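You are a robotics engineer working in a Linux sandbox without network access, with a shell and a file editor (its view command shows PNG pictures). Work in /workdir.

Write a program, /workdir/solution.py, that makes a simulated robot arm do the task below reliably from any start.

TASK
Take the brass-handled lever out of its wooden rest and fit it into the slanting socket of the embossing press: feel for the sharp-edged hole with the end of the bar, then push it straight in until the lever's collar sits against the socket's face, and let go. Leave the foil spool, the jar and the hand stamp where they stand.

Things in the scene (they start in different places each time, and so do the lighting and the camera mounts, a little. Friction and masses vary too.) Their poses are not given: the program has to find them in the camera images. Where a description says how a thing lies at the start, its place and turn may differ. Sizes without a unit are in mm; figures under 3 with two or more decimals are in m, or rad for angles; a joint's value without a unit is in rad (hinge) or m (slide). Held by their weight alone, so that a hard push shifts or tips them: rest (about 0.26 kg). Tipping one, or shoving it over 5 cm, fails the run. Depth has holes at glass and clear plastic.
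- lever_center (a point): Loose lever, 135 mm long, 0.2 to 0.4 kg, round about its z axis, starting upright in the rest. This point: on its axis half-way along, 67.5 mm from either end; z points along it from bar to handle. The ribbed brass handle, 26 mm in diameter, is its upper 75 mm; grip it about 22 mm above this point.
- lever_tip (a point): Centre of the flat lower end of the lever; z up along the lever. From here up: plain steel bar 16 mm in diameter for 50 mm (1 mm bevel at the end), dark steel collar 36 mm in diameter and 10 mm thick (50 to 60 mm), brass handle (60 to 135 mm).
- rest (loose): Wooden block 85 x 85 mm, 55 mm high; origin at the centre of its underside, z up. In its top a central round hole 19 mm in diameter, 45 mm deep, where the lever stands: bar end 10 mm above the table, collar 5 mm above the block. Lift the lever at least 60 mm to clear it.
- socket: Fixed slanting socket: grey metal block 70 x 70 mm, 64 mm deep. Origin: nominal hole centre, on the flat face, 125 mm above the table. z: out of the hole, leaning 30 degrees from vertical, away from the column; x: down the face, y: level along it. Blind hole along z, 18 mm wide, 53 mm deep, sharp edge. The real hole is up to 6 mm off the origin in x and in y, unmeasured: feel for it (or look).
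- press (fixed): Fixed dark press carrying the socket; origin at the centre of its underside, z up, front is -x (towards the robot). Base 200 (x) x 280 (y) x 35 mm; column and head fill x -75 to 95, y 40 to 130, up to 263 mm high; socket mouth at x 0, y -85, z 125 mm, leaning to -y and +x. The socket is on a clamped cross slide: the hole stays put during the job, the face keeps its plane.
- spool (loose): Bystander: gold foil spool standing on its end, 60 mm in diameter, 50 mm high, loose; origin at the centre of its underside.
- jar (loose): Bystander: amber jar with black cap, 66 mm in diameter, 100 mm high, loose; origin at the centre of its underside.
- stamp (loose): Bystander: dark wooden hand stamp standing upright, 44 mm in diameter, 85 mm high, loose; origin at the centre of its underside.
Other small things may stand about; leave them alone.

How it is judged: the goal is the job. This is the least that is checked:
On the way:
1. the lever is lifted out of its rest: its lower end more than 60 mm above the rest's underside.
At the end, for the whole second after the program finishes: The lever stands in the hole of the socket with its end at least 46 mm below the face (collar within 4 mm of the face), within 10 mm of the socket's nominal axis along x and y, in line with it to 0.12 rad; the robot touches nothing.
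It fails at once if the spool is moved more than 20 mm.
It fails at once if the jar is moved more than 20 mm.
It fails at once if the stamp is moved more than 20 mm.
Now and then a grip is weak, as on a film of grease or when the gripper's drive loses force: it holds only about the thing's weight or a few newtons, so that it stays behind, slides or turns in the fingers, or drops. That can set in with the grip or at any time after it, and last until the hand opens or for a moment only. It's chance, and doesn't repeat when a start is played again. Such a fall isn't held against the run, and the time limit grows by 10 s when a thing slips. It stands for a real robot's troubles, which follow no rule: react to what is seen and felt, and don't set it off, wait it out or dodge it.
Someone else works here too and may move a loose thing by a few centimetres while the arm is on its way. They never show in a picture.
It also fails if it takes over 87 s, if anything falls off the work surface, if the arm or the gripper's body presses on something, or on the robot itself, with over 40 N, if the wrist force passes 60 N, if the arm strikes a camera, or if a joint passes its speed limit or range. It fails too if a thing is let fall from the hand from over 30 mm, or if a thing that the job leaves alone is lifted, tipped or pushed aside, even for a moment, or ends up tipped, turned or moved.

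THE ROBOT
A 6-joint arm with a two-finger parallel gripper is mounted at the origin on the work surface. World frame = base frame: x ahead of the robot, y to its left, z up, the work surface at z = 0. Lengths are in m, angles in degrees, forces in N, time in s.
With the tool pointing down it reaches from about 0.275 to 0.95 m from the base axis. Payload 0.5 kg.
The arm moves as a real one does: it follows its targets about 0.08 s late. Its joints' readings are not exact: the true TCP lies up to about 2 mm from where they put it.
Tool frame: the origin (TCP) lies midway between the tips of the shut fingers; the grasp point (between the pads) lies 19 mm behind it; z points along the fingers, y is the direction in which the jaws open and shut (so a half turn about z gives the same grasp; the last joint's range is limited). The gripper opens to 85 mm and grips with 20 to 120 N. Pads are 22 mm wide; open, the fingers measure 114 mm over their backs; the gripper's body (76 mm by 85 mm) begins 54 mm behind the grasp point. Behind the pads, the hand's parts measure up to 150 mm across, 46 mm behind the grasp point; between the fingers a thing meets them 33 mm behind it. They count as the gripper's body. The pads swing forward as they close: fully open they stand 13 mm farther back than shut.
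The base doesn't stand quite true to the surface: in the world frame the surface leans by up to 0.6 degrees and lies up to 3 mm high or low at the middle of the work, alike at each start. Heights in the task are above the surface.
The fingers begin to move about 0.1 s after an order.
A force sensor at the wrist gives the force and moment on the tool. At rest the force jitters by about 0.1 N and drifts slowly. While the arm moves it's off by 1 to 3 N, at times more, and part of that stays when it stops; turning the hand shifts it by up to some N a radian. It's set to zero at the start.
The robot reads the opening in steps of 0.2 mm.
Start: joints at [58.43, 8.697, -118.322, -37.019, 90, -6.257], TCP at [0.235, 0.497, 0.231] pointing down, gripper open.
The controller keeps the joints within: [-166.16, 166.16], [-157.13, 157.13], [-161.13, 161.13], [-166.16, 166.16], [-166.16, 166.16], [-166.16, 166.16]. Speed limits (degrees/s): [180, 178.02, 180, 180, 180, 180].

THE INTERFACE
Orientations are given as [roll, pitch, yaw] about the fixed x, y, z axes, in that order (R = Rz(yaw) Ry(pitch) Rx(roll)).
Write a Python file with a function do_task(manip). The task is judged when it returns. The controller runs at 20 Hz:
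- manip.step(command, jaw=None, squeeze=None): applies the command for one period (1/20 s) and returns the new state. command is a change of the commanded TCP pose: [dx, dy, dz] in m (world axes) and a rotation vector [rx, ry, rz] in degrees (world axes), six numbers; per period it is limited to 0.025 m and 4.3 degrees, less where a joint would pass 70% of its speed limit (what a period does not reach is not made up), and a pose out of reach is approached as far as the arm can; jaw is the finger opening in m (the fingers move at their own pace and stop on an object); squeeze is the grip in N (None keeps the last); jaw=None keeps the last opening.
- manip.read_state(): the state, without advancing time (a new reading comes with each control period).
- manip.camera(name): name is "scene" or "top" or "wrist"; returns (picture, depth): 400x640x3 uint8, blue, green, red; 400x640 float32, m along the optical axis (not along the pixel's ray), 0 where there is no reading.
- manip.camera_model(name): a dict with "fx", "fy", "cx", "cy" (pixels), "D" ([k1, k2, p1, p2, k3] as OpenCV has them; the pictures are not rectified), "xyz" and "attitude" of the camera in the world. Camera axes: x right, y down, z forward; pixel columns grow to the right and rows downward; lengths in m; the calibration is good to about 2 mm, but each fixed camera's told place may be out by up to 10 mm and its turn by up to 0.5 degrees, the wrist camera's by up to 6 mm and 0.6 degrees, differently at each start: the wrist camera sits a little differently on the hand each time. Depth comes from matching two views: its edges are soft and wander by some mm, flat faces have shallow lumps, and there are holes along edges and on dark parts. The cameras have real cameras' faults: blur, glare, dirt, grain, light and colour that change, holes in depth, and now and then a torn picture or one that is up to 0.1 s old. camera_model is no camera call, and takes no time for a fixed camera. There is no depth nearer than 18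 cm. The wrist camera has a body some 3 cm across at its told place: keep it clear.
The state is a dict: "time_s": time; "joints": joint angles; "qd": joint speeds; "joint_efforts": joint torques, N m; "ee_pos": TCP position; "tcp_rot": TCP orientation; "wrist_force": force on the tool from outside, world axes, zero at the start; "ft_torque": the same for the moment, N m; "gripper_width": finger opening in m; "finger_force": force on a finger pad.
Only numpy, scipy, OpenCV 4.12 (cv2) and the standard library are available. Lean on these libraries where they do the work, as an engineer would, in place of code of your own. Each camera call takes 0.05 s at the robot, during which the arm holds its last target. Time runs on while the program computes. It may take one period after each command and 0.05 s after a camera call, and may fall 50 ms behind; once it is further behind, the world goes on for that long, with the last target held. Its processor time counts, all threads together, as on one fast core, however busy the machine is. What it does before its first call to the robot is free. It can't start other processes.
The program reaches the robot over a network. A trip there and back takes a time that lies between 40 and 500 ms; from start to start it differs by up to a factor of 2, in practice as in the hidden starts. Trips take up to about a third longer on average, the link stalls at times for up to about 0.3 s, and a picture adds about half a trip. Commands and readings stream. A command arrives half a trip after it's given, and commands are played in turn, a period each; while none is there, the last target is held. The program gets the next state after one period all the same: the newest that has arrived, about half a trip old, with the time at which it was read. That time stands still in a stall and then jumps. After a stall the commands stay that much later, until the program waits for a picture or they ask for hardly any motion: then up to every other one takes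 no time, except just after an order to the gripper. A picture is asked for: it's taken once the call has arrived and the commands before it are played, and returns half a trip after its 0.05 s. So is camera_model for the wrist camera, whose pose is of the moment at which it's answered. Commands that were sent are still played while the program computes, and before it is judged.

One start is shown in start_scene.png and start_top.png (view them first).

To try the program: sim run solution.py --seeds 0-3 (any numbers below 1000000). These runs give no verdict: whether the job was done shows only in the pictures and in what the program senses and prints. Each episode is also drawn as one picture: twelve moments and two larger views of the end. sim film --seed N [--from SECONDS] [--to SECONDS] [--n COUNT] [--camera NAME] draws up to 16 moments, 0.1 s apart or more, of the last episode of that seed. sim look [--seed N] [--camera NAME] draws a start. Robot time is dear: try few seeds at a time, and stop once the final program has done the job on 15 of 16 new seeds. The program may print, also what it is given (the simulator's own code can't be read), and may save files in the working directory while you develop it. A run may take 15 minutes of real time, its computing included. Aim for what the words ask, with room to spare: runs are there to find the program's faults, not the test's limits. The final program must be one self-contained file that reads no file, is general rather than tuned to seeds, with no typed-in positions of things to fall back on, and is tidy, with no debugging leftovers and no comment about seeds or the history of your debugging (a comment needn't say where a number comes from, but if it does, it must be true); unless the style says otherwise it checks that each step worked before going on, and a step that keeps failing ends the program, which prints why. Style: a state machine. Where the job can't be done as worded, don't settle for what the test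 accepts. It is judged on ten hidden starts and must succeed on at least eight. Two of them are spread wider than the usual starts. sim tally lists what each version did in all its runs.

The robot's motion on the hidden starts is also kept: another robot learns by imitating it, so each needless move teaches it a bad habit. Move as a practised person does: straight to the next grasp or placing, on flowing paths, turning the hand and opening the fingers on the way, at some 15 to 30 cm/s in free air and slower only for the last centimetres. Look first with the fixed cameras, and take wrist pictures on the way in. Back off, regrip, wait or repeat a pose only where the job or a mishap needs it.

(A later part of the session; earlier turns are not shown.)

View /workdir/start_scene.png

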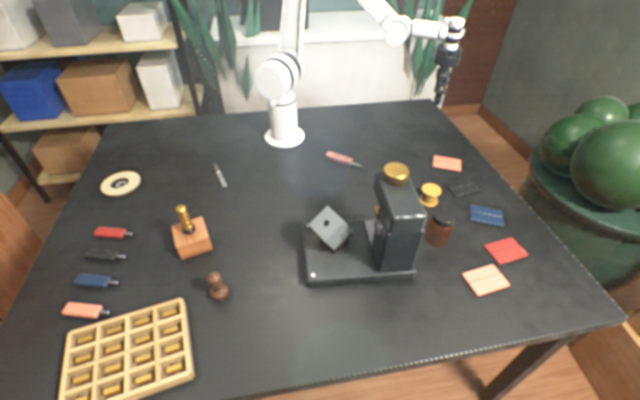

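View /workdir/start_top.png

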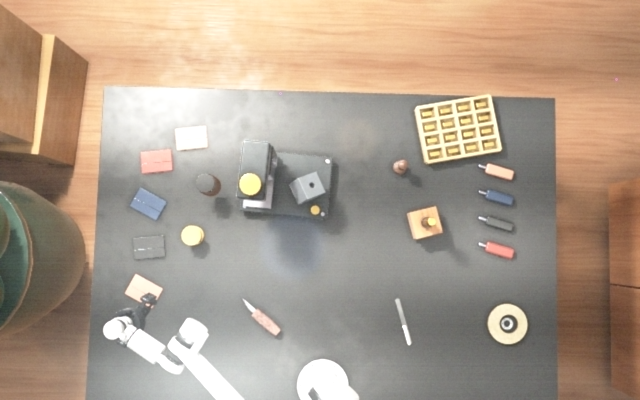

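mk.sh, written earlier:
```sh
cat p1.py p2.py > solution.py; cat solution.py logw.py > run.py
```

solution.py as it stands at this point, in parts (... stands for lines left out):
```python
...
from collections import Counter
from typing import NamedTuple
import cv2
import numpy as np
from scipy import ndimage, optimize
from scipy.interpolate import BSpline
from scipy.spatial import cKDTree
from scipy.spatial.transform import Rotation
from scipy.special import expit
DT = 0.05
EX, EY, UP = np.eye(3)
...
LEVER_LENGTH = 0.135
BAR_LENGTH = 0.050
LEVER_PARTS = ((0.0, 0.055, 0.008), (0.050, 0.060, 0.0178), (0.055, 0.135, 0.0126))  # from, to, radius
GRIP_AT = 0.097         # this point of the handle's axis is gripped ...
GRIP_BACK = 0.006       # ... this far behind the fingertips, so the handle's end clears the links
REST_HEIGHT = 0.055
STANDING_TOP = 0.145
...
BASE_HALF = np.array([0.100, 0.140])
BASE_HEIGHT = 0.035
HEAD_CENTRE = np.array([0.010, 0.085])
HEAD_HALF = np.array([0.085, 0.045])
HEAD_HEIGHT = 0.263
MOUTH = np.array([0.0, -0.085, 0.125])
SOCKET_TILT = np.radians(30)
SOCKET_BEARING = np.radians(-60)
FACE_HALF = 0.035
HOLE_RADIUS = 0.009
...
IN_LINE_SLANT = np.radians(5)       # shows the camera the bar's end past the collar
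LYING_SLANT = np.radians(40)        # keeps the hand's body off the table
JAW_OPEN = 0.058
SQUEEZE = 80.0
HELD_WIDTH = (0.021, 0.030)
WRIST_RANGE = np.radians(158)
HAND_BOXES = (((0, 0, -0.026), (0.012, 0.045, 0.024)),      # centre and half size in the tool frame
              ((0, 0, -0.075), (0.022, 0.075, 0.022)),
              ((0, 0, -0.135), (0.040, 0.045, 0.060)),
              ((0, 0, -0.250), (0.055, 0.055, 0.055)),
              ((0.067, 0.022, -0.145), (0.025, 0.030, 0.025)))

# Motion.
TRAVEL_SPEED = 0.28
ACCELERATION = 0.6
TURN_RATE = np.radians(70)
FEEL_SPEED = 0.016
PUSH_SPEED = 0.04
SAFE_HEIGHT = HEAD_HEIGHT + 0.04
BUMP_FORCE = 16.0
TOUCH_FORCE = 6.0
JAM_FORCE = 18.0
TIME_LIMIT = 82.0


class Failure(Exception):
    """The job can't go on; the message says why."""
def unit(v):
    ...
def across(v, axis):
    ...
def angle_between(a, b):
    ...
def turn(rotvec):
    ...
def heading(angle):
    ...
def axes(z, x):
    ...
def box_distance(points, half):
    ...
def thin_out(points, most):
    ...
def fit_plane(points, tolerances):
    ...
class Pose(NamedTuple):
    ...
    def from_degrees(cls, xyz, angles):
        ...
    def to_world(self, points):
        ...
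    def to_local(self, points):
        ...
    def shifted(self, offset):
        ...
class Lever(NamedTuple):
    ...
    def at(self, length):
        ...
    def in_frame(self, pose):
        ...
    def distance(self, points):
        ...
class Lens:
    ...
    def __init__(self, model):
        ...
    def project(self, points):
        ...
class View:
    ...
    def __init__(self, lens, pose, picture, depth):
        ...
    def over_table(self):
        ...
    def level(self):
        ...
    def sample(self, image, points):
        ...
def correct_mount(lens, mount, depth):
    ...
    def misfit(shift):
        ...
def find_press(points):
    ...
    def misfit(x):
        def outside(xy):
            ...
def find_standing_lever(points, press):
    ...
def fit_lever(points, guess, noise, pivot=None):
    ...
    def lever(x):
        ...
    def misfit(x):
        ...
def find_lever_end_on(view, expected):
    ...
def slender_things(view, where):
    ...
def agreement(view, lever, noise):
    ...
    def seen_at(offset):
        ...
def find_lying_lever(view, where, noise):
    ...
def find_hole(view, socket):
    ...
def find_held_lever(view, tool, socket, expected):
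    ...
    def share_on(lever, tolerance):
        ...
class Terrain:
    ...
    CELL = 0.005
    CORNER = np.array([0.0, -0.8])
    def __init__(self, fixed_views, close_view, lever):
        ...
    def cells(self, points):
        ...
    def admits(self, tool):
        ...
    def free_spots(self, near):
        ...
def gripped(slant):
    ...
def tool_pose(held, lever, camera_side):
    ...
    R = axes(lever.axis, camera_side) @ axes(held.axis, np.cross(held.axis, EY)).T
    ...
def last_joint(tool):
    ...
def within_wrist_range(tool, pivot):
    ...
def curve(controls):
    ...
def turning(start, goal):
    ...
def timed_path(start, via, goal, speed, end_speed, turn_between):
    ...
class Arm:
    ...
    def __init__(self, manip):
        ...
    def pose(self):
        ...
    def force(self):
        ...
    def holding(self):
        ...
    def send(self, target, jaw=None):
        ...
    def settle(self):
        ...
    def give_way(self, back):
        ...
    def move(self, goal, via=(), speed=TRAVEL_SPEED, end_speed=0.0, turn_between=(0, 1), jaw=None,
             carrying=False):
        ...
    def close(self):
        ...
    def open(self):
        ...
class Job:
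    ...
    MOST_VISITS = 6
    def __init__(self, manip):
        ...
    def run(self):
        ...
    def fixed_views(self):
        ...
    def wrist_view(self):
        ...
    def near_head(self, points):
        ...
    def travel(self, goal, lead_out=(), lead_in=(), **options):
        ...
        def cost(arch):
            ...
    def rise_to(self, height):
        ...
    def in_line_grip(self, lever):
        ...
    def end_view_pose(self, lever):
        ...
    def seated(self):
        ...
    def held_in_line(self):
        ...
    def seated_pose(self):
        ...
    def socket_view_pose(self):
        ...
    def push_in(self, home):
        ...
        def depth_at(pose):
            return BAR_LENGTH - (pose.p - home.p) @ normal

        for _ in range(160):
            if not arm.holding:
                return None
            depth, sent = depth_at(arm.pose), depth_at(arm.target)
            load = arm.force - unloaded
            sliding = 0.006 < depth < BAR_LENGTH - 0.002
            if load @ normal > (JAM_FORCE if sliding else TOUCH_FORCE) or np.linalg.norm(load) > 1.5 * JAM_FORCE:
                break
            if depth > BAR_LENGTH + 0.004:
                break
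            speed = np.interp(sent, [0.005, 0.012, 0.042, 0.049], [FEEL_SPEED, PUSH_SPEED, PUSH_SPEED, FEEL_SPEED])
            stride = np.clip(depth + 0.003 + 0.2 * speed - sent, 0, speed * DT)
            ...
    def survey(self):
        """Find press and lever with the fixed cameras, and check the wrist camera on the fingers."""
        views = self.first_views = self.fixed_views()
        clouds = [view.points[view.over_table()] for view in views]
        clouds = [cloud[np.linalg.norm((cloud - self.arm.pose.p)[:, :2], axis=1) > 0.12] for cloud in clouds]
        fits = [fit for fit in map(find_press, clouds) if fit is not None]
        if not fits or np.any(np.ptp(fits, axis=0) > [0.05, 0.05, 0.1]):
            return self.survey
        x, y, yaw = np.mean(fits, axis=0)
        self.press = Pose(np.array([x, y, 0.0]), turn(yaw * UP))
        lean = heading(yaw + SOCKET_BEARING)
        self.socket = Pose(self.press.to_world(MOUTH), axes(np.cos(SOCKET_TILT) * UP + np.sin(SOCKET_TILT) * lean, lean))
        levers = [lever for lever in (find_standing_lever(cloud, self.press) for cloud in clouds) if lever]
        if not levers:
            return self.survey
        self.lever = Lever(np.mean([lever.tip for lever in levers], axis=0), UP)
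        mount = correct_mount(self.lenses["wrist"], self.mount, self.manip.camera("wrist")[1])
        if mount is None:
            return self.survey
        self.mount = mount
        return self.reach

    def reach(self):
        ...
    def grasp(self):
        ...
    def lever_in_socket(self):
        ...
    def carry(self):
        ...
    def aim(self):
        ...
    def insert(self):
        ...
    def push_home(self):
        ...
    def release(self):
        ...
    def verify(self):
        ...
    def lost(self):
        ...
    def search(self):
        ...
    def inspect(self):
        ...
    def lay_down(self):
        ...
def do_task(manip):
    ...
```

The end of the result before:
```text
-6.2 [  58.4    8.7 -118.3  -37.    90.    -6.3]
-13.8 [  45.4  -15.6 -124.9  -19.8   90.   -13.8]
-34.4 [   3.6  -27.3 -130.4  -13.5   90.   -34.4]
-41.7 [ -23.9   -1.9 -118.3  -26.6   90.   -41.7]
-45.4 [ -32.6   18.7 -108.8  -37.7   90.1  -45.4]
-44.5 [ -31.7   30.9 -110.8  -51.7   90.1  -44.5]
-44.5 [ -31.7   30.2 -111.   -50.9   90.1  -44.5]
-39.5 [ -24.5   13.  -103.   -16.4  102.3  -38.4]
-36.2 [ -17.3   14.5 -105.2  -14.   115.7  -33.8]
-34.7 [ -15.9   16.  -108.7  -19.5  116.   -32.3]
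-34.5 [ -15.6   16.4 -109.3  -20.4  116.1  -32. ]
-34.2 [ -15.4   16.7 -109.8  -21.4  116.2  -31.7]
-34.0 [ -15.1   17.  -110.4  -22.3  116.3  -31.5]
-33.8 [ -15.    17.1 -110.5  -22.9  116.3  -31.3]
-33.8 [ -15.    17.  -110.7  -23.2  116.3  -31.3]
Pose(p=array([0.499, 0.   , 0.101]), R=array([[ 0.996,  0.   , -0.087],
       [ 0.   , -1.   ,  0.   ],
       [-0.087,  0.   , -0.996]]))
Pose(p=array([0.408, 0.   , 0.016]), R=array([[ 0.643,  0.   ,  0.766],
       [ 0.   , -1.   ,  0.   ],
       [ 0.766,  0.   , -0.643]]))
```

```bash
cd /workdir; sed -i 's/-0.27 \* UP/-0.23 * UP/' p2.py; sh mk.sh; sim run run.py --seeds 3-6
```

```text
seed 3: ran (14.92 s, 0.28 s of it while the program computed)
  peaks (forces smoothed over 0.04 s; joint_speed as a share of its limit): {'wrist_N': 19.08, 'joint_speed': 0.35}
  printed:
      0.0 s  survey
      0.0 s  reach
      4.8 s  grasp
      6.3 s  carry
      8.2 s  aim
      8.7 s  insert
    the bar stops 50.6 mm below the face
     12.0 s  release
     13.2 s  verify
    the collar is 0.6 mm from the face
    The lever is home in the socket.
    log data/r17906191.pkl
seed 4: ran (16.74 s, 0.28 s of it while the program computed)
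  peaks (forces smoothed over 0.04 s; joint_speed as a share of its limit): {'wrist_N': 6.27, 'joint_speed': 0.23}
  printed:
      0.0 s  survey
      0.0 s  reach
      4.4 s  grasp
      5.8 s  carry
      6.6 s  lost
      6.6 s  reach
      7.2 s  grasp
      8.6 s  carry
     10.5 s  aim
     10.7 s  insert
    the bar stops 50.7 mm below the face
     13.9 s  release
     15.0 s  verify
    the collar is 0.4 mm from the face
    The lever is home in the socket.
    log data/r17919717.pkl
seed 5: ran (14.74 s, 0.23 s of it while the program computed)
  peaks (forces smoothed over 0.04 s; joint_speed as a share of its limit): {'wrist_N': 11.63, 'joint_speed': 0.31}
  printed:
      0.0 s  survey
      0.0 s  reach
      4.8 s  grasp
      6.2 s  carry
      8.3 s  aim
      8.7 s  insert
    the bar stops 50.0 mm below the face
     11.9 s  release
     13.1 s  verify
    the collar is 0.8 mm from the face
    The lever is home in the socket.
    log data/r17906190.pkl
seed 6: ran (14.71 s, 0.23 s of it while the program computed)
  peaks (forces smoothed over 0.04 s; joint_speed as a share of its limit): {'wrist_N': 15.39, 'joint_speed': 0.34}
  printed:
      0.0 s  survey
      0.0 s  reach
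      4.8 s  grasp
      6.2 s  carry
      8.2 s  aim
      8.5 s  insert
    the bar stops 50.4 mm below the face
     11.8 s  release
     13.0 s  verify
    the collar is 0.8 mm from the face
    The lever is home in the socket.
    log data/r17906580.pkl
seed 3 drawn, picture: /workdir/pics/film_16_3.png
seed 4 drawn, picture: /workdir/pics/film_16_4.png
seed 5 drawn, picture: /workdir/pics/film_16_5.png
seed 6 drawn, picture: /workdir/pics/film_16_6.png
4 run
```

```bash
cd /workdir; cat > tr.py <<'E'
import pickle,sys,numpy as np
from scipy.spatial.transform import Rotation as R
np.set_printoptions(precision=1,suppress=True,linewidth=200,floatmode='fixed')
d=pickle.load(open(sys.argv[1],'rb'));a,b=map(float,sys.argv[2:4]);k=int(sys.argv[4]) if len(sys.argv)>4 else 1
p=d['models']['wrist'][1]['ee_pos'].copy()
for i,(c,j,s,st) in enumerate(d['steps']):
    p=p+c[:3];Rt=R.from_euler('xyz',st['tcp_rot'],degrees=True).as_matrix()
    if a<=st['time_s']<=b and i%k==0:print('%.2f'%st['time_s'],st['ee_pos']*1e3,'v',(c[:3]@Rt*2e4),'e',((st['ee_pos']-p)@Rt*1e3),'F',st['wrist_force']@Rt,j,round(st['gripper_width']*1e3,1),round(st['finger_force'],1))
E
python3 tr.py data/r17906191.pkl 8 13.3; echo; python3 tr.py data/r17919717.pkl 5.3 7.3
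```

View /workdir/pics/film_16_4.png

```text
8.02 [503.8 -79.3 268.3] v [ 49.3 -39.1  76.7] e [-22.6  16.9 -16.5] F [-0.3  1.8  2.0] None 24.3 78.7
8.07 [506.0 -68.5 268.1] v [ 23.6 -16.6  64.7] e [-15.8  10.9 -16.4] F [0.7 2.8 3.4] None 24.3 78.7
8.12 [507.6 -60.5 268.0] v [ 7.5 -3.9 39.3] e [-10.3   6.0 -16.0] F [0.2 1.8 2.4] None 24.3 78.7
8.17 [509.0 -55.2 267.3] v [ 1.8 -0.5 16.8] e [ -6.1   3.2 -14.7] F [0.6 2.3 2.8] None 24.3 78.7
8.22 [509.6 -50.3 265.0] v [0.0 0.0 0.0] e [ -2.7   1.0 -11.1] F [0.3 1.7 3.4] None 24.3 78.7
8.28 [508.5 -46.5 261.4] v [0.0 0.0 0.0] e [-1.0 -0.4 -6.2] F [0.4 0.9 3.8] None 24.3 78.7
8.32 [507.6 -45.0 259.1] v [0.0 0.0 0.0] e [-0.8 -0.8 -3.3] F [-0.1  2.4  3.4] None 24.3 78.7
8.36 [507.0 -44.2 257.4] v [0.0 0.0 0.0] e [-0.7 -0.9 -1.4] F [0.3 2.5 3.7] None 24.3 78.7
8.42 [507.0 -44.0 256.6] v [0.0 0.0 0.0] e [-0.5 -0.6 -0.6] F [-0.2  2.9  3.7] None 24.3 78.7
8.47 [507.2 -44.0 256.4] v [0.0 0.0 0.0] e [-0.3 -0.4 -0.5] F [0.0 2.7 3.3] None 24.3 78.7
8.81 [507.4 -43.5 256.1] v [10.5 -0.9 12.8] e [-0.4 -0.5 -0.8] F [0.0 2.6 3.4] None 24.3 78.7
8.87 [507.4 -43.4 256.1] v [24.4 -2.0 29.7] e [-1.6 -0.4 -2.2] F [-0.2  2.5  3.7] None 24.3 78.7
8.92 [507.6 -43.3 256.1] v [42.9 -3.5 52.9] e [-3.4 -0.3 -4.9] F [-0.3  2.4  3.4] None 24.3 78.7
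8.97 [508.2 -42.8 255.9] v [59.7 -4.9 74.6] e [-5.6  0.0 -8.4] F [0.2 3.0 3.3] None 24.3 78.7
9.01 [509.2 -41.8 255.4] v [70.1 -5.9 89.6] e [ -7.7   0.3 -12.5] F [0.1 3.1 2.5] None 24.3 78.7
9.06 [510.5 -39.7 253.7] v [69.1 -5.8 91.2] e [ -8.8   0.6 -15.3] F [0.5 2.1 2.7] None 24.3 78.8
9.12 [511.7 -36.0 249.9] v [67.3 -5.4 92.6] e [ -8.8   0.5 -15.7] F [0.5 3.3 2.4] None 24.3 78.8
9.17 [512.4 -32.0 245.6] v [64.6 -4.8 94.5] e [ -8.8   0.3 -15.4] F [0.7 2.1 2.2] None 24.3 78.8
9.22 [513.0 -27.9 240.8] v [59.5 -3.9 97.1] e [ -8.6   0.2 -14.8] F [0.1 1.9 3.2] None 24.3 78.8
9.27 [513.6 -23.8 236.2] v [40.7 -2.0 86.0] e [ -7.4  -0.0 -13.8] F [-0.3  2.2  3.9] None 24.3 78.8
9.32 [514.4 -20.0 231.7] v [12.4  0.6 74.2] e [ -4.9  -0.2 -12.4] F [-0.7  3.0  3.2] None 24.3 78.8
9.36 [514.9 -17.0 228.1] v [ 8.2  1.7 94.7] e [ -3.0  -0.4 -13.1] F [-0.2  2.0  3.2] None 24.3 78.8
9.41 [514.9 -14.1 224.2] v [ 7.2  1.5 83.3] e [ -1.3  -0.6 -12.8] F [0.2 2.4 3.3] None 24.3 78.8
9.46 [514.4 -11.9 220.6] v [ 4.8  1.0 56.1] e [ -0.5  -0.6 -11.5] F [-0.1  2.5  2.9] None 24.3 78.8
9.51 [513.5 -10.0 217.1] v [ 2.5  0.5 28.9] e [-0.1 -0.6 -8.9] F [0.7 3.1 2.3] None 24.3 78.8
9.56 [512.2  -8.4 213.8] v [0.0 0.0 0.0] e [ 0.1 -0.7 -5.0] F [-0.3  2.9  2.3] None 24.3 78.8
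9.62 [510.8  -7.0 210.7] v [ 1.4  0.3 15.9] e [-0.1 -0.8 -2.2] F [-0.3  2.4  3.6] None 24.3 78.8
9.65 [510.3  -6.5 209.7] v [ 1.4  0.3 15.9] e [-0.2 -0.9 -1.7] F [-0.2  2.6  4.2] None 24.3 78.8
9.72 [510.3  -6.2 209.1] v [ 1.4  0.3 15.9] e [-0.1 -0.8 -2.0] F [-0.0  2.5  3.1] None 24.3 78.8
9.76 [510.7  -6.2 209.1] v [ 1.4  0.3 15.9] e [ 0.2 -0.6 -2.9] F [0.2 2.3 2.6] None 24.3 78.8
9.82 [511.0  -6.0 208.8] v [ 1.3  0.3 15.9] e [ 0.4 -0.5 -3.5] F [0.4 2.6 2.8] None 24.3 78.8
9.87 [510.8  -5.7 208.3] v [ 1.3  0.3 15.9] e [ 0.5 -0.5 -3.6] F [0.1 2.3 3.2] None 24.3 78.8
9.92 [510.5  -5.4 207.5] v [ 1.3  0.3 15.9] e [ 0.3 -0.5 -3.5] F [0.0 2.4 3.0] None 24.3 78.8
9.97 [510.2  -5.1 206.8] v [ 1.3  0.3 15.9] e [ 0.2 -0.5 -3.4] F [-0.2  2.9  3.1] None 24.3 78.8
10.01 [510.0  -4.8 206.1] v [ 1.3  0.3 15.9] e [ 0.2 -0.5 -3.5] F [0.0 2.5 3.1] None 24.3 78.8
10.06 [509.7  -4.4 205.4] v [ 1.3  0.3 15.9] e [ 0.2 -0.5 -3.4] F [0.3 2.1 3.5] None 24.3 78.8
10.12 [509.4  -4.0 204.5] v [ 1.4  0.3 15.9] e [ 0.2 -0.5 -3.2] F [0.0 2.3 3.5] None 24.3 78.8
10.17 [509.2  -3.7 203.8] v [ 1.4  0.3 15.9] e [ 0.2 -0.5 -3.1] F [0.1 2.6 3.1] None 24.3 78.8
10.21 [509.0  -3.4 203.2] v [ 1.4  0.3 15.9] e [ 0.2 -0.5 -3.3] F [-0.1  2.7  3.1] None 24.3 78.8
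10.25 [508.8  -3.1 202.6] v [ 1.5  0.3 17.3] e [ 0.2 -0.5 -3.5] F [-0.3  3.2  3.2] None 24.3 78.8
10.32 [508.5  -2.6 201.6] v [ 1.7  0.4 20.3] e [ 0.2 -0.5 -3.4] F [-0.5  3.0  3.2] None 24.3 78.8
10.36 [508.4  -2.4 201.1] v [ 2.0  0.4 23.7] e [ 0.1 -0.5 -3.9] F [-0.6  2.9  3.1] None 24.3 78.8
10.42 [508.2  -2.0 200.2] v [ 2.4  0.5 27.8] e [ 0.1 -0.5 -4.4] F [-0.9  3.0  3.6] None 24.3 78.8
10.47 [507.9  -1.7 199.4] v [ 2.8  0.5 32.6] e [ 0.0 -0.5 -5.1] F [-0.8  2.8  3.5] None 24.3 78.8
10.52 [507.6  -1.2 198.4] v [ 3.2  0.6 38.2] e [-0.1 -0.5 -5.9] F [-0.7  2.7  3.0] None 24.3 78.8
10.57 [507.3  -0.6 197.2] v [ 3.4  0.7 39.9] e [-0.1 -0.5 -6.5] F [-0.2  2.9  3.3] None 24.3 78.8
10.62 [506.9   0.0 195.8] v [ 3.4  0.7 39.9] e [-0.1 -0.5 -6.9] F [-0.9  3.7  3.2] None 24.3 78.8
10.67 [506.4   0.8 194.2] v [ 3.4  0.7 39.9] e [-0.2 -0.5 -7.1] F [-0.6  3.6  3.2] None 24.3 78.8
10.72 [505.8   1.7 192.5] v [ 3.4  0.7 39.9] e [-0.2 -0.5 -7.0] F [-0.0  4.0  3.4] None 24.3 78.8
10.76 [505.3   2.4 191.0] v [ 3.4  0.7 39.8] e [-0.2 -0.5 -7.3] F [-0.3  3.6  3.7] None 24.3 78.8
10.82 [504.6   3.4 188.9] v [ 3.4  0.7 39.8] e [-0.3 -0.5 -6.8] F [-0.4  2.9  3.0] None 24.3 78.8
10.86 [504.2   4.1 187.4] v [ 3.4  0.7 39.8] e [-0.3 -0.6 -7.1] F [0.1 3.2 3.0] None 24.3 78.8
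10.91 [503.7   5.0 185.7] v [ 3.4  0.7 39.8] e [-0.3 -0.6 -7.2] F [-0.7  3.3  2.7] None 24.3 78.8
10.97 [503.1   6.0 183.7] v [ 3.4  0.7 39.8] e [-0.2 -0.6 -6.8] F [-0.4  3.5  3.2] None 24.3 78.8
11.02 [502.6   6.8 182.0] v [ 3.4  0.7 39.8] e [-0.2 -0.6 -6.9] F [-0.4  3.8  2.8] None 24.3 78.8
11.07 [502.1   7.7 180.2] v [ 3.4  0.7 39.8] e [-0.2 -0.6 -6.9] F [-0.4  3.6  3.4] None 24.3 78.8
11.08 [501.9   7.9 179.7] v [ 3.4  0.7 39.8] e [-0.3 -0.6 -8.2] F [-0.1  3.7  3.7] None 24.3 78.8
11.08 [501.9   7.9 179.7] v [ 3.4  0.7 39.8] e [ -0.5  -0.6 -10.2] F [-0.1  3.7  3.7] None 24.3 78.8
11.21 [500.5  10.0 175.4] v [0.0 0.0 0.0] e [-0.1 -0.6 -5.4] F [-0.1  3.6  3.1] None 24.3 78.8
11.27 [500.0  10.6 174.2] v [ 3.4  0.7 39.8] e [-0.3 -0.6 -5.8] F [-1.0  3.8  3.7] None 24.3 78.8
11.32 [500.0  11.1 173.2] v [ 3.4  0.7 39.9] e [-0.1 -0.6 -6.8] F [-1.3  3.7  3.4] None 24.3 78.8
11.35 [499.9  11.5 172.4] v [ 3.0  0.6 35.0] e [-0.0 -0.5 -7.6] F [-0.7  3.2  2.9] None 24.3 78.8
11.41 [499.2  12.5 170.4] v [ 2.1  0.4 24.4] e [-0.0 -0.6 -6.6] F [-0.6  3.5  3.2] None 24.3 78.8
11.47 [498.5  13.5 168.3] v [ 2.1  0.4 24.8] e [ 0.0 -0.6 -5.4] F [-1.1  3.7  3.7] None 24.3 78.8
11.51 [498.0  14.2 166.8] v [ 1.8  0.4 20.6] e [-0.0 -0.6 -4.7] F [-0.5  3.7  3.5] None 24.3 78.8
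11.55 [497.5  14.8 165.6] v [ 1.5  0.3 17.0] e [-0.1 -0.6 -4.1] F [-0.8  3.7  3.1] None 24.3 78.8
11.62 [497.1  15.5 164.1] v [ 1.4  0.3 15.9] e [ 0.0 -0.6 -3.2] F [-0.6  3.8  3.0] None 24.3 78.8
11.67 [496.9  15.9 163.2] v [ 1.4  0.3 15.9] e [ 0.1 -0.6 -3.0] F [-0.6  4.0  3.2] None 24.3 78.8
11.71 [496.7  16.2 162.6] v [ 1.4  0.3 15.9] e [ 0.1 -0.6 -3.1] F [-0.8  3.4  3.1] None 24.3 78.8
11.77 [496.5  16.6 161.9] v [ 1.4  0.3 15.9] e [ 0.2 -0.5 -3.1] F [-1.1  4.1  3.0] None 24.3 78.8
11.82 [496.4  16.9 161.3] v [ 1.4  0.3 15.9] e [ 0.2 -0.5 -3.2] F [-1.1  4.2  3.5] None 24.3 78.8
11.87 [496.7  17.0 161.0] v [ 1.3  0.3 15.9] e [ 0.5 -0.3 -3.8] F [-3.2  1.9 -2.5] None 24.3 79.2
11.91 [496.9  17.0 161.0] v [ 1.3  0.2 15.9] e [ 0.6 -0.3 -4.6] F [-5.3 -0.0 -6.1] None 24.3 79.6
11.97 [497.0  17.1 160.9] v [ -7.6  -1.3 -91.0] e [ 1.1 -0.1 -0.0] F [ -8.2  -2.7 -10.5] None 24.3 80.2
12.02 [497.2  17.1 160.8] v [0.0 0.0 0.0] e [ 1.2  0.0 -0.0] F [-10.7  -4.9 -14.3] 0.058 24.3 80.5
12.07 [497.2  17.1 160.8] v [0.0 0.0 0.0] e [ 1.3  0.0 -0.0] F [-11.2  -5.3 -14.8] 0.058 24.3 80.6
12.12 [497.1  17.1 160.8] v [0.0 0.0 0.0] e [ 1.2 -0.0  0.0] F [ -9.2  -2.4 -15.1] 0.058 24.3 80.6
12.17 [496.9  17.1 160.8] v [0.0 0.0 0.0] e [ 1.1 -0.1  0.1] F [-6.6  1.2 -8.9] 0.058 24.9 46.1
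12.20 [496.7  18.0 160.7] v [0.0 0.0 0.0] e [ 1.4 -0.8  0.5] F [-0.0 -0.8  1.8] 0.058 29.1 0.0
12.25 [496.5  18.0 160.7] v [0.0 0.0 0.0] e [ 1.2 -1.0  0.6] F [-0.3  0.9  0.4] 0.058 36.5 0.0
12.32 [496.2  18.1 160.7] v [  0.1  -0.0 -14.8] e [ 1.1 -1.1  1.5] F [0.0 0.6 0.3] None 46.4 0.0
12.37 [496.1  18.1 160.7] v [  0.1  -0.1 -42.7] e [ 0.9 -1.2  3.8] F [-0.3  0.8  0.1] None 53.8 0.0
12.42 [495.8  18.2 160.6] v [  0.2  -0.2 -71.7] e [ 0.8 -1.3  7.5] F [0.1 0.9 0.1] None 57.8 0.0
12.47 [495.3  18.2 160.5] v [   0.1   -0.4 -100.4] e [ 0.3 -1.5 12.8] F [-0.6  1.0  0.9] None 58.0 0.0
12.52 [494.9  18.0 161.0] v [  -0.3   -0.8 -129.1] e [-0.0 -1.7 18.9] F [-0.6  0.9  0.9] None 58.0 0.0
12.57 [495.6  17.5 162.8] v [  -0.7   -1.2 -157.7] e [ 0.2 -1.8 24.8] F [0.3 1.0 1.0] None 58.0 0.0
12.62 [497.4  15.8 166.4] v [  -1.0   -1.5 -186.0] e [ 0.5 -1.6 29.7] F [0.3 1.2 1.3] None 58.0 0.0
12.67 [500.0  13.3 172.0] v [  -0.9   -1.4 -195.6] e [ 0.8 -1.4 32.8] F [0.2 0.3 0.7] None 58.0 0.0
12.72 [503.1  10.2 178.9] v [  -2.7   -1.5 -195.5] e [ 1.1 -1.3 34.4] F [ 0.9 -0.5  1.0] None 58.0 0.0
12.77 [506.4   6.7 186.8] v [ -17.8   -4.2 -194.6] e [ 2.1 -1.1 35.0] F [-0.4  1.1  0.6] None 58.0 0.0
12.82 [509.9   3.0 195.2] v [ -35.8   -7.5 -192.0] e [ 4.0 -0.8 34.7] F [-0.8  0.8  1.0] None 58.0 0.0
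12.87 [513.5  -0.9 203.9] v [ -50.6  -10.0 -178.6] e [ 6.5 -0.3 33.5] F [-0.1  0.8  0.8] None 58.0 0.0
12.92 [516.5  -5.2 212.4] v [ -55.2  -10.5 -147.4] e [ 8.8  0.3 30.9] F [2.0 1.4 0.0] None 58.0 0.0
12.96 [518.4  -8.8 219.4] v [ -53.0   -9.8 -117.3] e [10.4  0.6 28.7] F [ 1.1  1.2 -0.2] None 58.0 0.0
12.99 [519.5 -11.8 224.9] v [-45.8  -8.2 -88.8] e [11.5  0.9 26.9] F [ 0.6  0.4 -0.1] None 58.0 0.0
13.07 [520.6 -18.2 236.3] v [-35.0  -5.9 -62.2] e [ 9.6  0.4 17.4] F [-0.1  0.9 -0.4] None 58.0 0.0
13.12 [520.8 -21.6 242.2] v [-21.7  -3.6 -36.6] e [ 8.5  0.1 12.8] F [-0.8  0.8 -0.6] None 58.0 0.0
13.16 [520.4 -23.8 245.7] v [ -7.7  -1.3 -12.7] e [ 7.1 -0.2  9.7] F [0.2 0.7 0.3] None 58.0 0.0
13.22 [519.3 -26.6 249.5] v [0.0 0.0 0.0] e [ 4.3 -0.6  5.8] F [-0.9  0.5  0.2] None 58.0 0.0
13.26 [518.7 -28.2 251.6] v [0.0 0.0 0.0] e [ 2.7 -0.7  3.5] F [-1.6  1.2  0.8] None 58.0 0.0

5.33 [ 574.8 -236.8  110.9] v [-0.1 -0.1 39.0] e [ 3.0  0.2 -8.9] F [ 0.7 -1.1  0.4] 0.058 58.0 0.0
5.38 [ 574.2 -236.4  106.3] v [-0.0 -0.0 16.7] e [ 2.8 -0.4 -5.2] F [ 0.1 -2.2  0.5] 0.058 58.0 0.0
5.42 [ 573.6 -236.3  103.8] v [0.0 0.0 0.0] e [ 2.4 -0.7 -2.7] F [ 0.3 -1.9  0.5] 0.0 58.0 0.0
5.48 [ 573.0 -236.4  102.2] v [0.0 0.0 0.0] e [ 1.9 -0.8 -1.0] F [ 0.9 -1.5  0.3] 0.0 58.0 0.0
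5.53 [ 572.9 -236.6  102.0] v [0.0 0.0 0.0] e [ 1.7 -0.6 -0.8] F [ 0.7 -1.5 -0.2] 0.0 58.0 0.0
5.58 [ 572.7 -236.9  102.0] v [0.0 0.0 0.0] e [ 1.5 -0.4 -0.8] F [ 1.1 -1.8 -0.5] 0.0 52.1 0.0
5.62 [ 572.6 -237.0  101.9] v [0.0 0.0 0.0] e [ 1.4 -0.3 -0.7] F [ 0.8 -1.7 -0.1] 0.0 46.0 0.0
5.68 [ 572.4 -237.1  101.8] v [0.0 0.0 0.0] e [ 1.1 -0.3 -0.5] F [ 0.8 -1.8 -0.2] 0.0 37.2 0.0
5.72 [ 572.2 -237.2  101.6] v [0.0 0.0 0.0] e [ 0.9 -0.3 -0.4] F [ 0.8 -1.6 -0.4] 0.0 31.0 0.0
5.78 [ 572.3 -237.2  101.8] v [0.0 0.0 0.0] e [ 1.0 -0.2 -0.6] F [-0.5 -2.7 -6.2] 0.0 24.3 79.7
5.83 [ 572.3 -237.3  101.8] v [0.0 0.0 0.0] e [ 1.0 -0.1 -0.5] F [-0.7 -3.1 -5.6] 0.0 24.3 78.3
5.88 [ 572.3 -237.3  101.8] v [ -1.6   0.3 -24.2] e [ 1.1 -0.1  0.6] F [-0.6 -3.3 -5.4] None 24.3 78.3
5.92 [ 572.3 -237.3  101.8] v [ -2.4   0.4 -34.9] e [ 1.2 -0.2  2.4] F [-0.5 -3.1 -5.4] None 24.3 78.3
5.98 [ 572.3 -237.2  101.8] v [ -4.8   0.7 -70.3] e [ 1.4 -0.3  5.9] F [ 1.4 -1.9  0.4] None 24.3 77.7
6.03 [ 571.4 -236.8  101.9] v [  -7.0    0.8 -100.4] e [ 1.1 -0.9 10.9] F [ 1.6 -1.5  4.5] None 25.1 42.2
6.08 [ 570.3 -236.5  103.3] v [  -9.4    0.7 -128.8] e [ 0.5 -1.5 16.0] F [ 0.9 -0.8  3.0] None 25.3 25.8
6.13 [ 569.5 -236.3  106.9] v [ -11.7    0.8 -157.5] e [ 0.1 -1.9 20.3] F [ 1.3 -0.5  3.5] None 25.5 23.8
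6.17 [ 568.6 -235.9  111.3] v [ -14.0    0.7 -186.2] e [-0.2 -2.6 25.3] F [ 1.2 -1.2  3.4] None 25.5 21.5
6.22 [ 568.0 -235.6  118.4] v [ -16.3    0.7 -214.9] e [-0.5 -3.0 29.0] F [ 1.5 -1.3  1.9] None 25.5 17.5
6.28 [ 568.1 -235.6  127.3] v [ -18.3    0.9 -243.4] e [-0.2 -3.0 32.3] F [-0.1 -1.3  2.2] None 25.5 13.0
6.33 [ 568.2 -235.7  137.5] v [ -20.1    1.1 -269.1] e [ 0.2 -2.9 35.6] F [-0.1 -1.7  2.1] None 25.1 13.0
6.38 [ 568.4 -235.8  150.9] v [ -20.2    1.2 -270.9] e [ 0.4 -2.8 35.7] F [ 1.1 -0.6  0.8] None 19.6 0.0
6.43 [ 568.7 -235.9  164.0] v [ -16.0    1.1 -216.7] e [ 0.4 -2.6 33.5] F [-0.5 -1.7  2.1] None 11.6 0.0
6.48 [ 569.1 -236.2  177.8] v [ -11.8    1.0 -162.6] e [ 0.3 -2.2 27.8] F [-0.4 -1.6 -0.1] None 3.6 0.0
6.53 [ 569.7 -236.4  189.0] v [  -7.6    0.9 -108.4] e [ 0.3 -1.8 22.1] F [ 1.5 -1.6 -0.8] None 0.2 0.0
6.58 [ 570.4 -236.8  200.3] v [ -3.7   0.6 -54.2] e [ 0.2 -1.3 13.4] F [ 0.6 -2.2 -0.4] None 0.0 0.0
6.62 [ 570.8 -237.0  208.6] v [-8.3 -1.3  6.9] e [ 0.4 -0.8  4.8] F [ 0.7 -1.6 -1.2] 0.058 0.0 0.0
6.67 [ 570.9 -237.1  213.5] v [-24.8  -3.8  20.8] e [ 1.5 -0.5 -1.1] F [ 0.8 -1.2 -1.3] 0.058 0.0 0.0
6.73 [ 570.9 -237.1  215.0] v [-41.4  -6.4  34.7] e [ 3.4 -0.2 -4.3] F [ 1.2 -2.1 -0.7] 0.058 0.0 0.0
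6.78 [ 570.6 -237.5  214.9] v [-41.4  -6.4  34.7] e [ 5.1  0.5 -6.0] F [ 1.2 -1.4 -0.8] 0.058 5.9 0.0
6.83 [ 569.8 -237.9  214.2] v [-24.8  -3.8  20.9] e [ 5.5  0.8 -6.3] F [ 1.2 -1.8 -0.9] 0.058 12.2 0.0
6.88 [ 567.7 -238.3  211.9] v [-8.3 -1.3  7.0] e [ 3.9  0.7 -4.2] F [ 1.3 -1.7 -0.4] 0.058 20.7 0.0
6.93 [ 565.4 -238.3  209.5] v [0.0 0.0 0.0] e [ 1.9  0.1 -1.6] F [ 1.5 -2.2 -0.7] None 28.3 0.0
6.98 [ 563.8 -238.1  207.7] v [0.0 0.0 0.0] e [ 0.5 -0.5  0.2] F [ 1.2 -1.3  0.3] None 35.7 0.0
7.03 [ 563.3 -238.1  207.1] v [0.0 0.0 0.0] e [ 0.0 -0.7  0.9] F [ 0.2 -1.7  0.1] None 43.3 0.0
7.08 [ 563.4 -238.2  207.2] v [0.0 0.0 0.0] e [ 0.1 -0.6  0.8] F [ 0.7 -1.5 -0.2] None 50.7 0.0
7.25 [ 563.6 -238.3  208.0] v [ 8.9 -0.2 12.6] e [-0.2 -0.4 -0.7] F [ 0.9 -1.5 -0.2] 0.058 58.0 0.0
```

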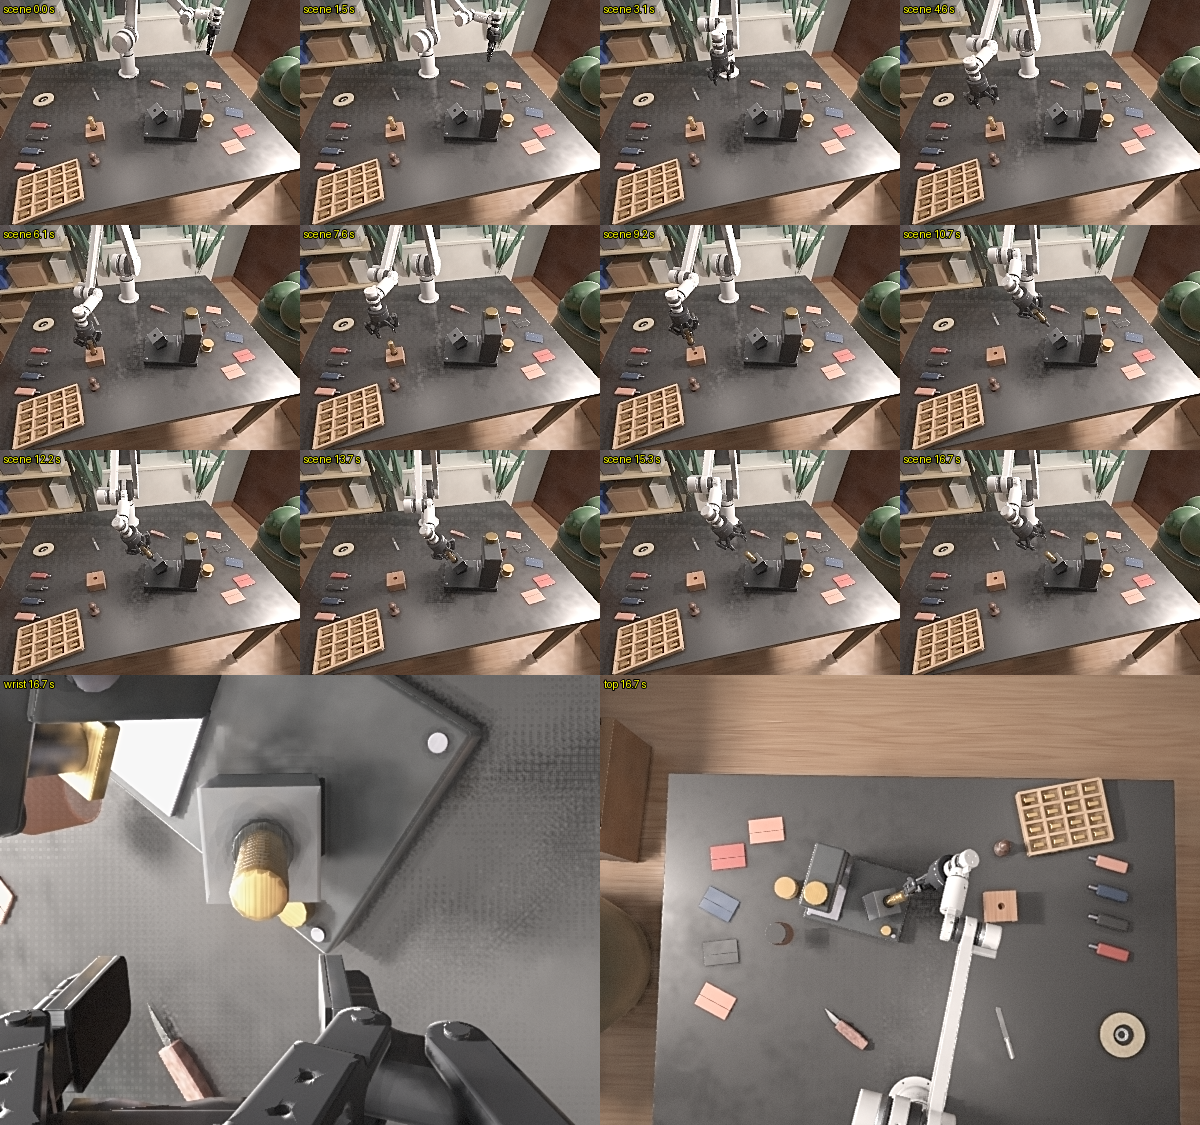

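```bash
cd /workdir; python3 - <<'E'
s=open('p2.py').read()
s=s.replace("np.clip(depth + 0.003 + 0.2 * speed - sent, 0, speed * DT)","np.clip(depth + MOST_LEAD - sent, 0, speed * DT)")
s=s.replace("[0.005, 0.012, 0.042, 0.049], [FEEL_SPEED, PUSH_SPEED, PUSH_SPEED, FEEL_SPEED])","[0.004, 0.011, 0.041, 0.050], [FEEL_SPEED, PUSH_SPEED, PUSH_SPEED, SEAT_SPEED])")
s=s.replace('''        self.mount = mount
        return self.reach''','''        self.mount = mount
        self.arm = Arm(self.manip)      # by now the arm has taken up its own weight
        return self.reach''')
open('p2.py','w').write(s)
s=open('p1.py').read()
s=s.replace("PUSH_SPEED = 0.04\n","PUSH_SPEED = 0.04\nSEAT_SPEED = 0.01\nMOST_LEAD = 0.011       # how far the target may run ahead of the arm in the hole\n")
open('p1.py','w').write(s)
E
cat > drop.py <<'E'

_carry=Job.carry
def carry(self):
    if getattr(self,'dropped',0): return _carry(self)
    self.dropped=1
    rng=np.random.default_rng(int(self.lever.tip[0]*100)+OFFS)
    a=rng.uniform(0,2*np.pi); f=rng.uniform(.35,.55)
    spot=(1-f)*self.lever.tip+f*self.socket.p+np.array([-.1,0,0]); spot[2]=.006
    ax=unit(heading(a)*.35+UP)
    print('DROP',spot.round(3),np.degrees(a))
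    goal=tool_pose(self.held,Lever(spot,ax),self.socket.R[:,1])
    self.arm.move(goal,[*self.rise_to(.24),goal.p+.14*UP,goal.p+.04*UP],turn_between=(.3,.8))
    self.arm.settle()
    for i in range(8): self.arm.send(self.arm.target,jaw=.085)
    self.arm.move(self.arm.target.shifted(.1*UP))
    return self.search
Job.carry=carry
OFFS=0
E
sh mk.sh; cat solution.py drop.py logw.py > rund.py; sim run rund.py --seeds 7-9
```

```text
seed 7: ran (17.37 s, 0.37 s of it while the program computed)
  peaks (forces smoothed over 0.04 s; joint_speed as a share of its limit): {'wrist_N': 6.4, 'joint_speed': 0.41}
  printed:
      0.0 s  survey
      0.7 s  reach
      4.9 s  grasp
      6.3 s  carry
    DROP [ 0.386 -0.258  0.006] 174.87397614163228
      9.8 s  search
     11.7 s  inspect
     13.8 s  grasp
     16.0 s  lay_down
    Stopped: there is no room to lay the lever down.
    log data/r17991221.pkl
seed 8: ran (19.32 s, 0.47 s of it while the program computed)
  peaks (forces smoothed over 0.04 s; joint_speed as a share of its limit): {'wrist_N': 6.97, 'joint_speed': 0.38}
  printed:
      0.0 s  survey
      0.6 s  reach
      5.1 s  grasp
      6.5 s  carry
    DROP [ 0.36  -0.232  0.006] 278.6241774801468
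      9.9 s  search
     12.2 s  inspect
     15.8 s  grasp
     17.9 s  lay_down
    Stopped: there is no room to lay the lever down.
    log data/r17992048.pkl
seed 9: ran (15.64 s, 0.47 s of it while the program computed)
  peaks (forces smoothed over 0.04 s; joint_speed as a share of its limit): {'wrist_N': 5.99, 'joint_speed': 0.35}
  printed:
      0.0 s  survey
      0.7 s  reach
      4.3 s  grasp
      5.7 s  carry
    DROP [ 0.506 -0.094  0.006] 80.08255608188223
      9.1 s  search
     11.0 s  inspect
    Stopped: the lever lies where the hand can't get at it.
    log data/r17988769.pkl
seed 7 drawn, picture: /workdir/pics/film_19_7.png
seed 8 drawn, picture: /workdir/pics/film_19_8.png
seed 9 drawn, picture: /workdir/pics/film_19_9.png
3 run
```

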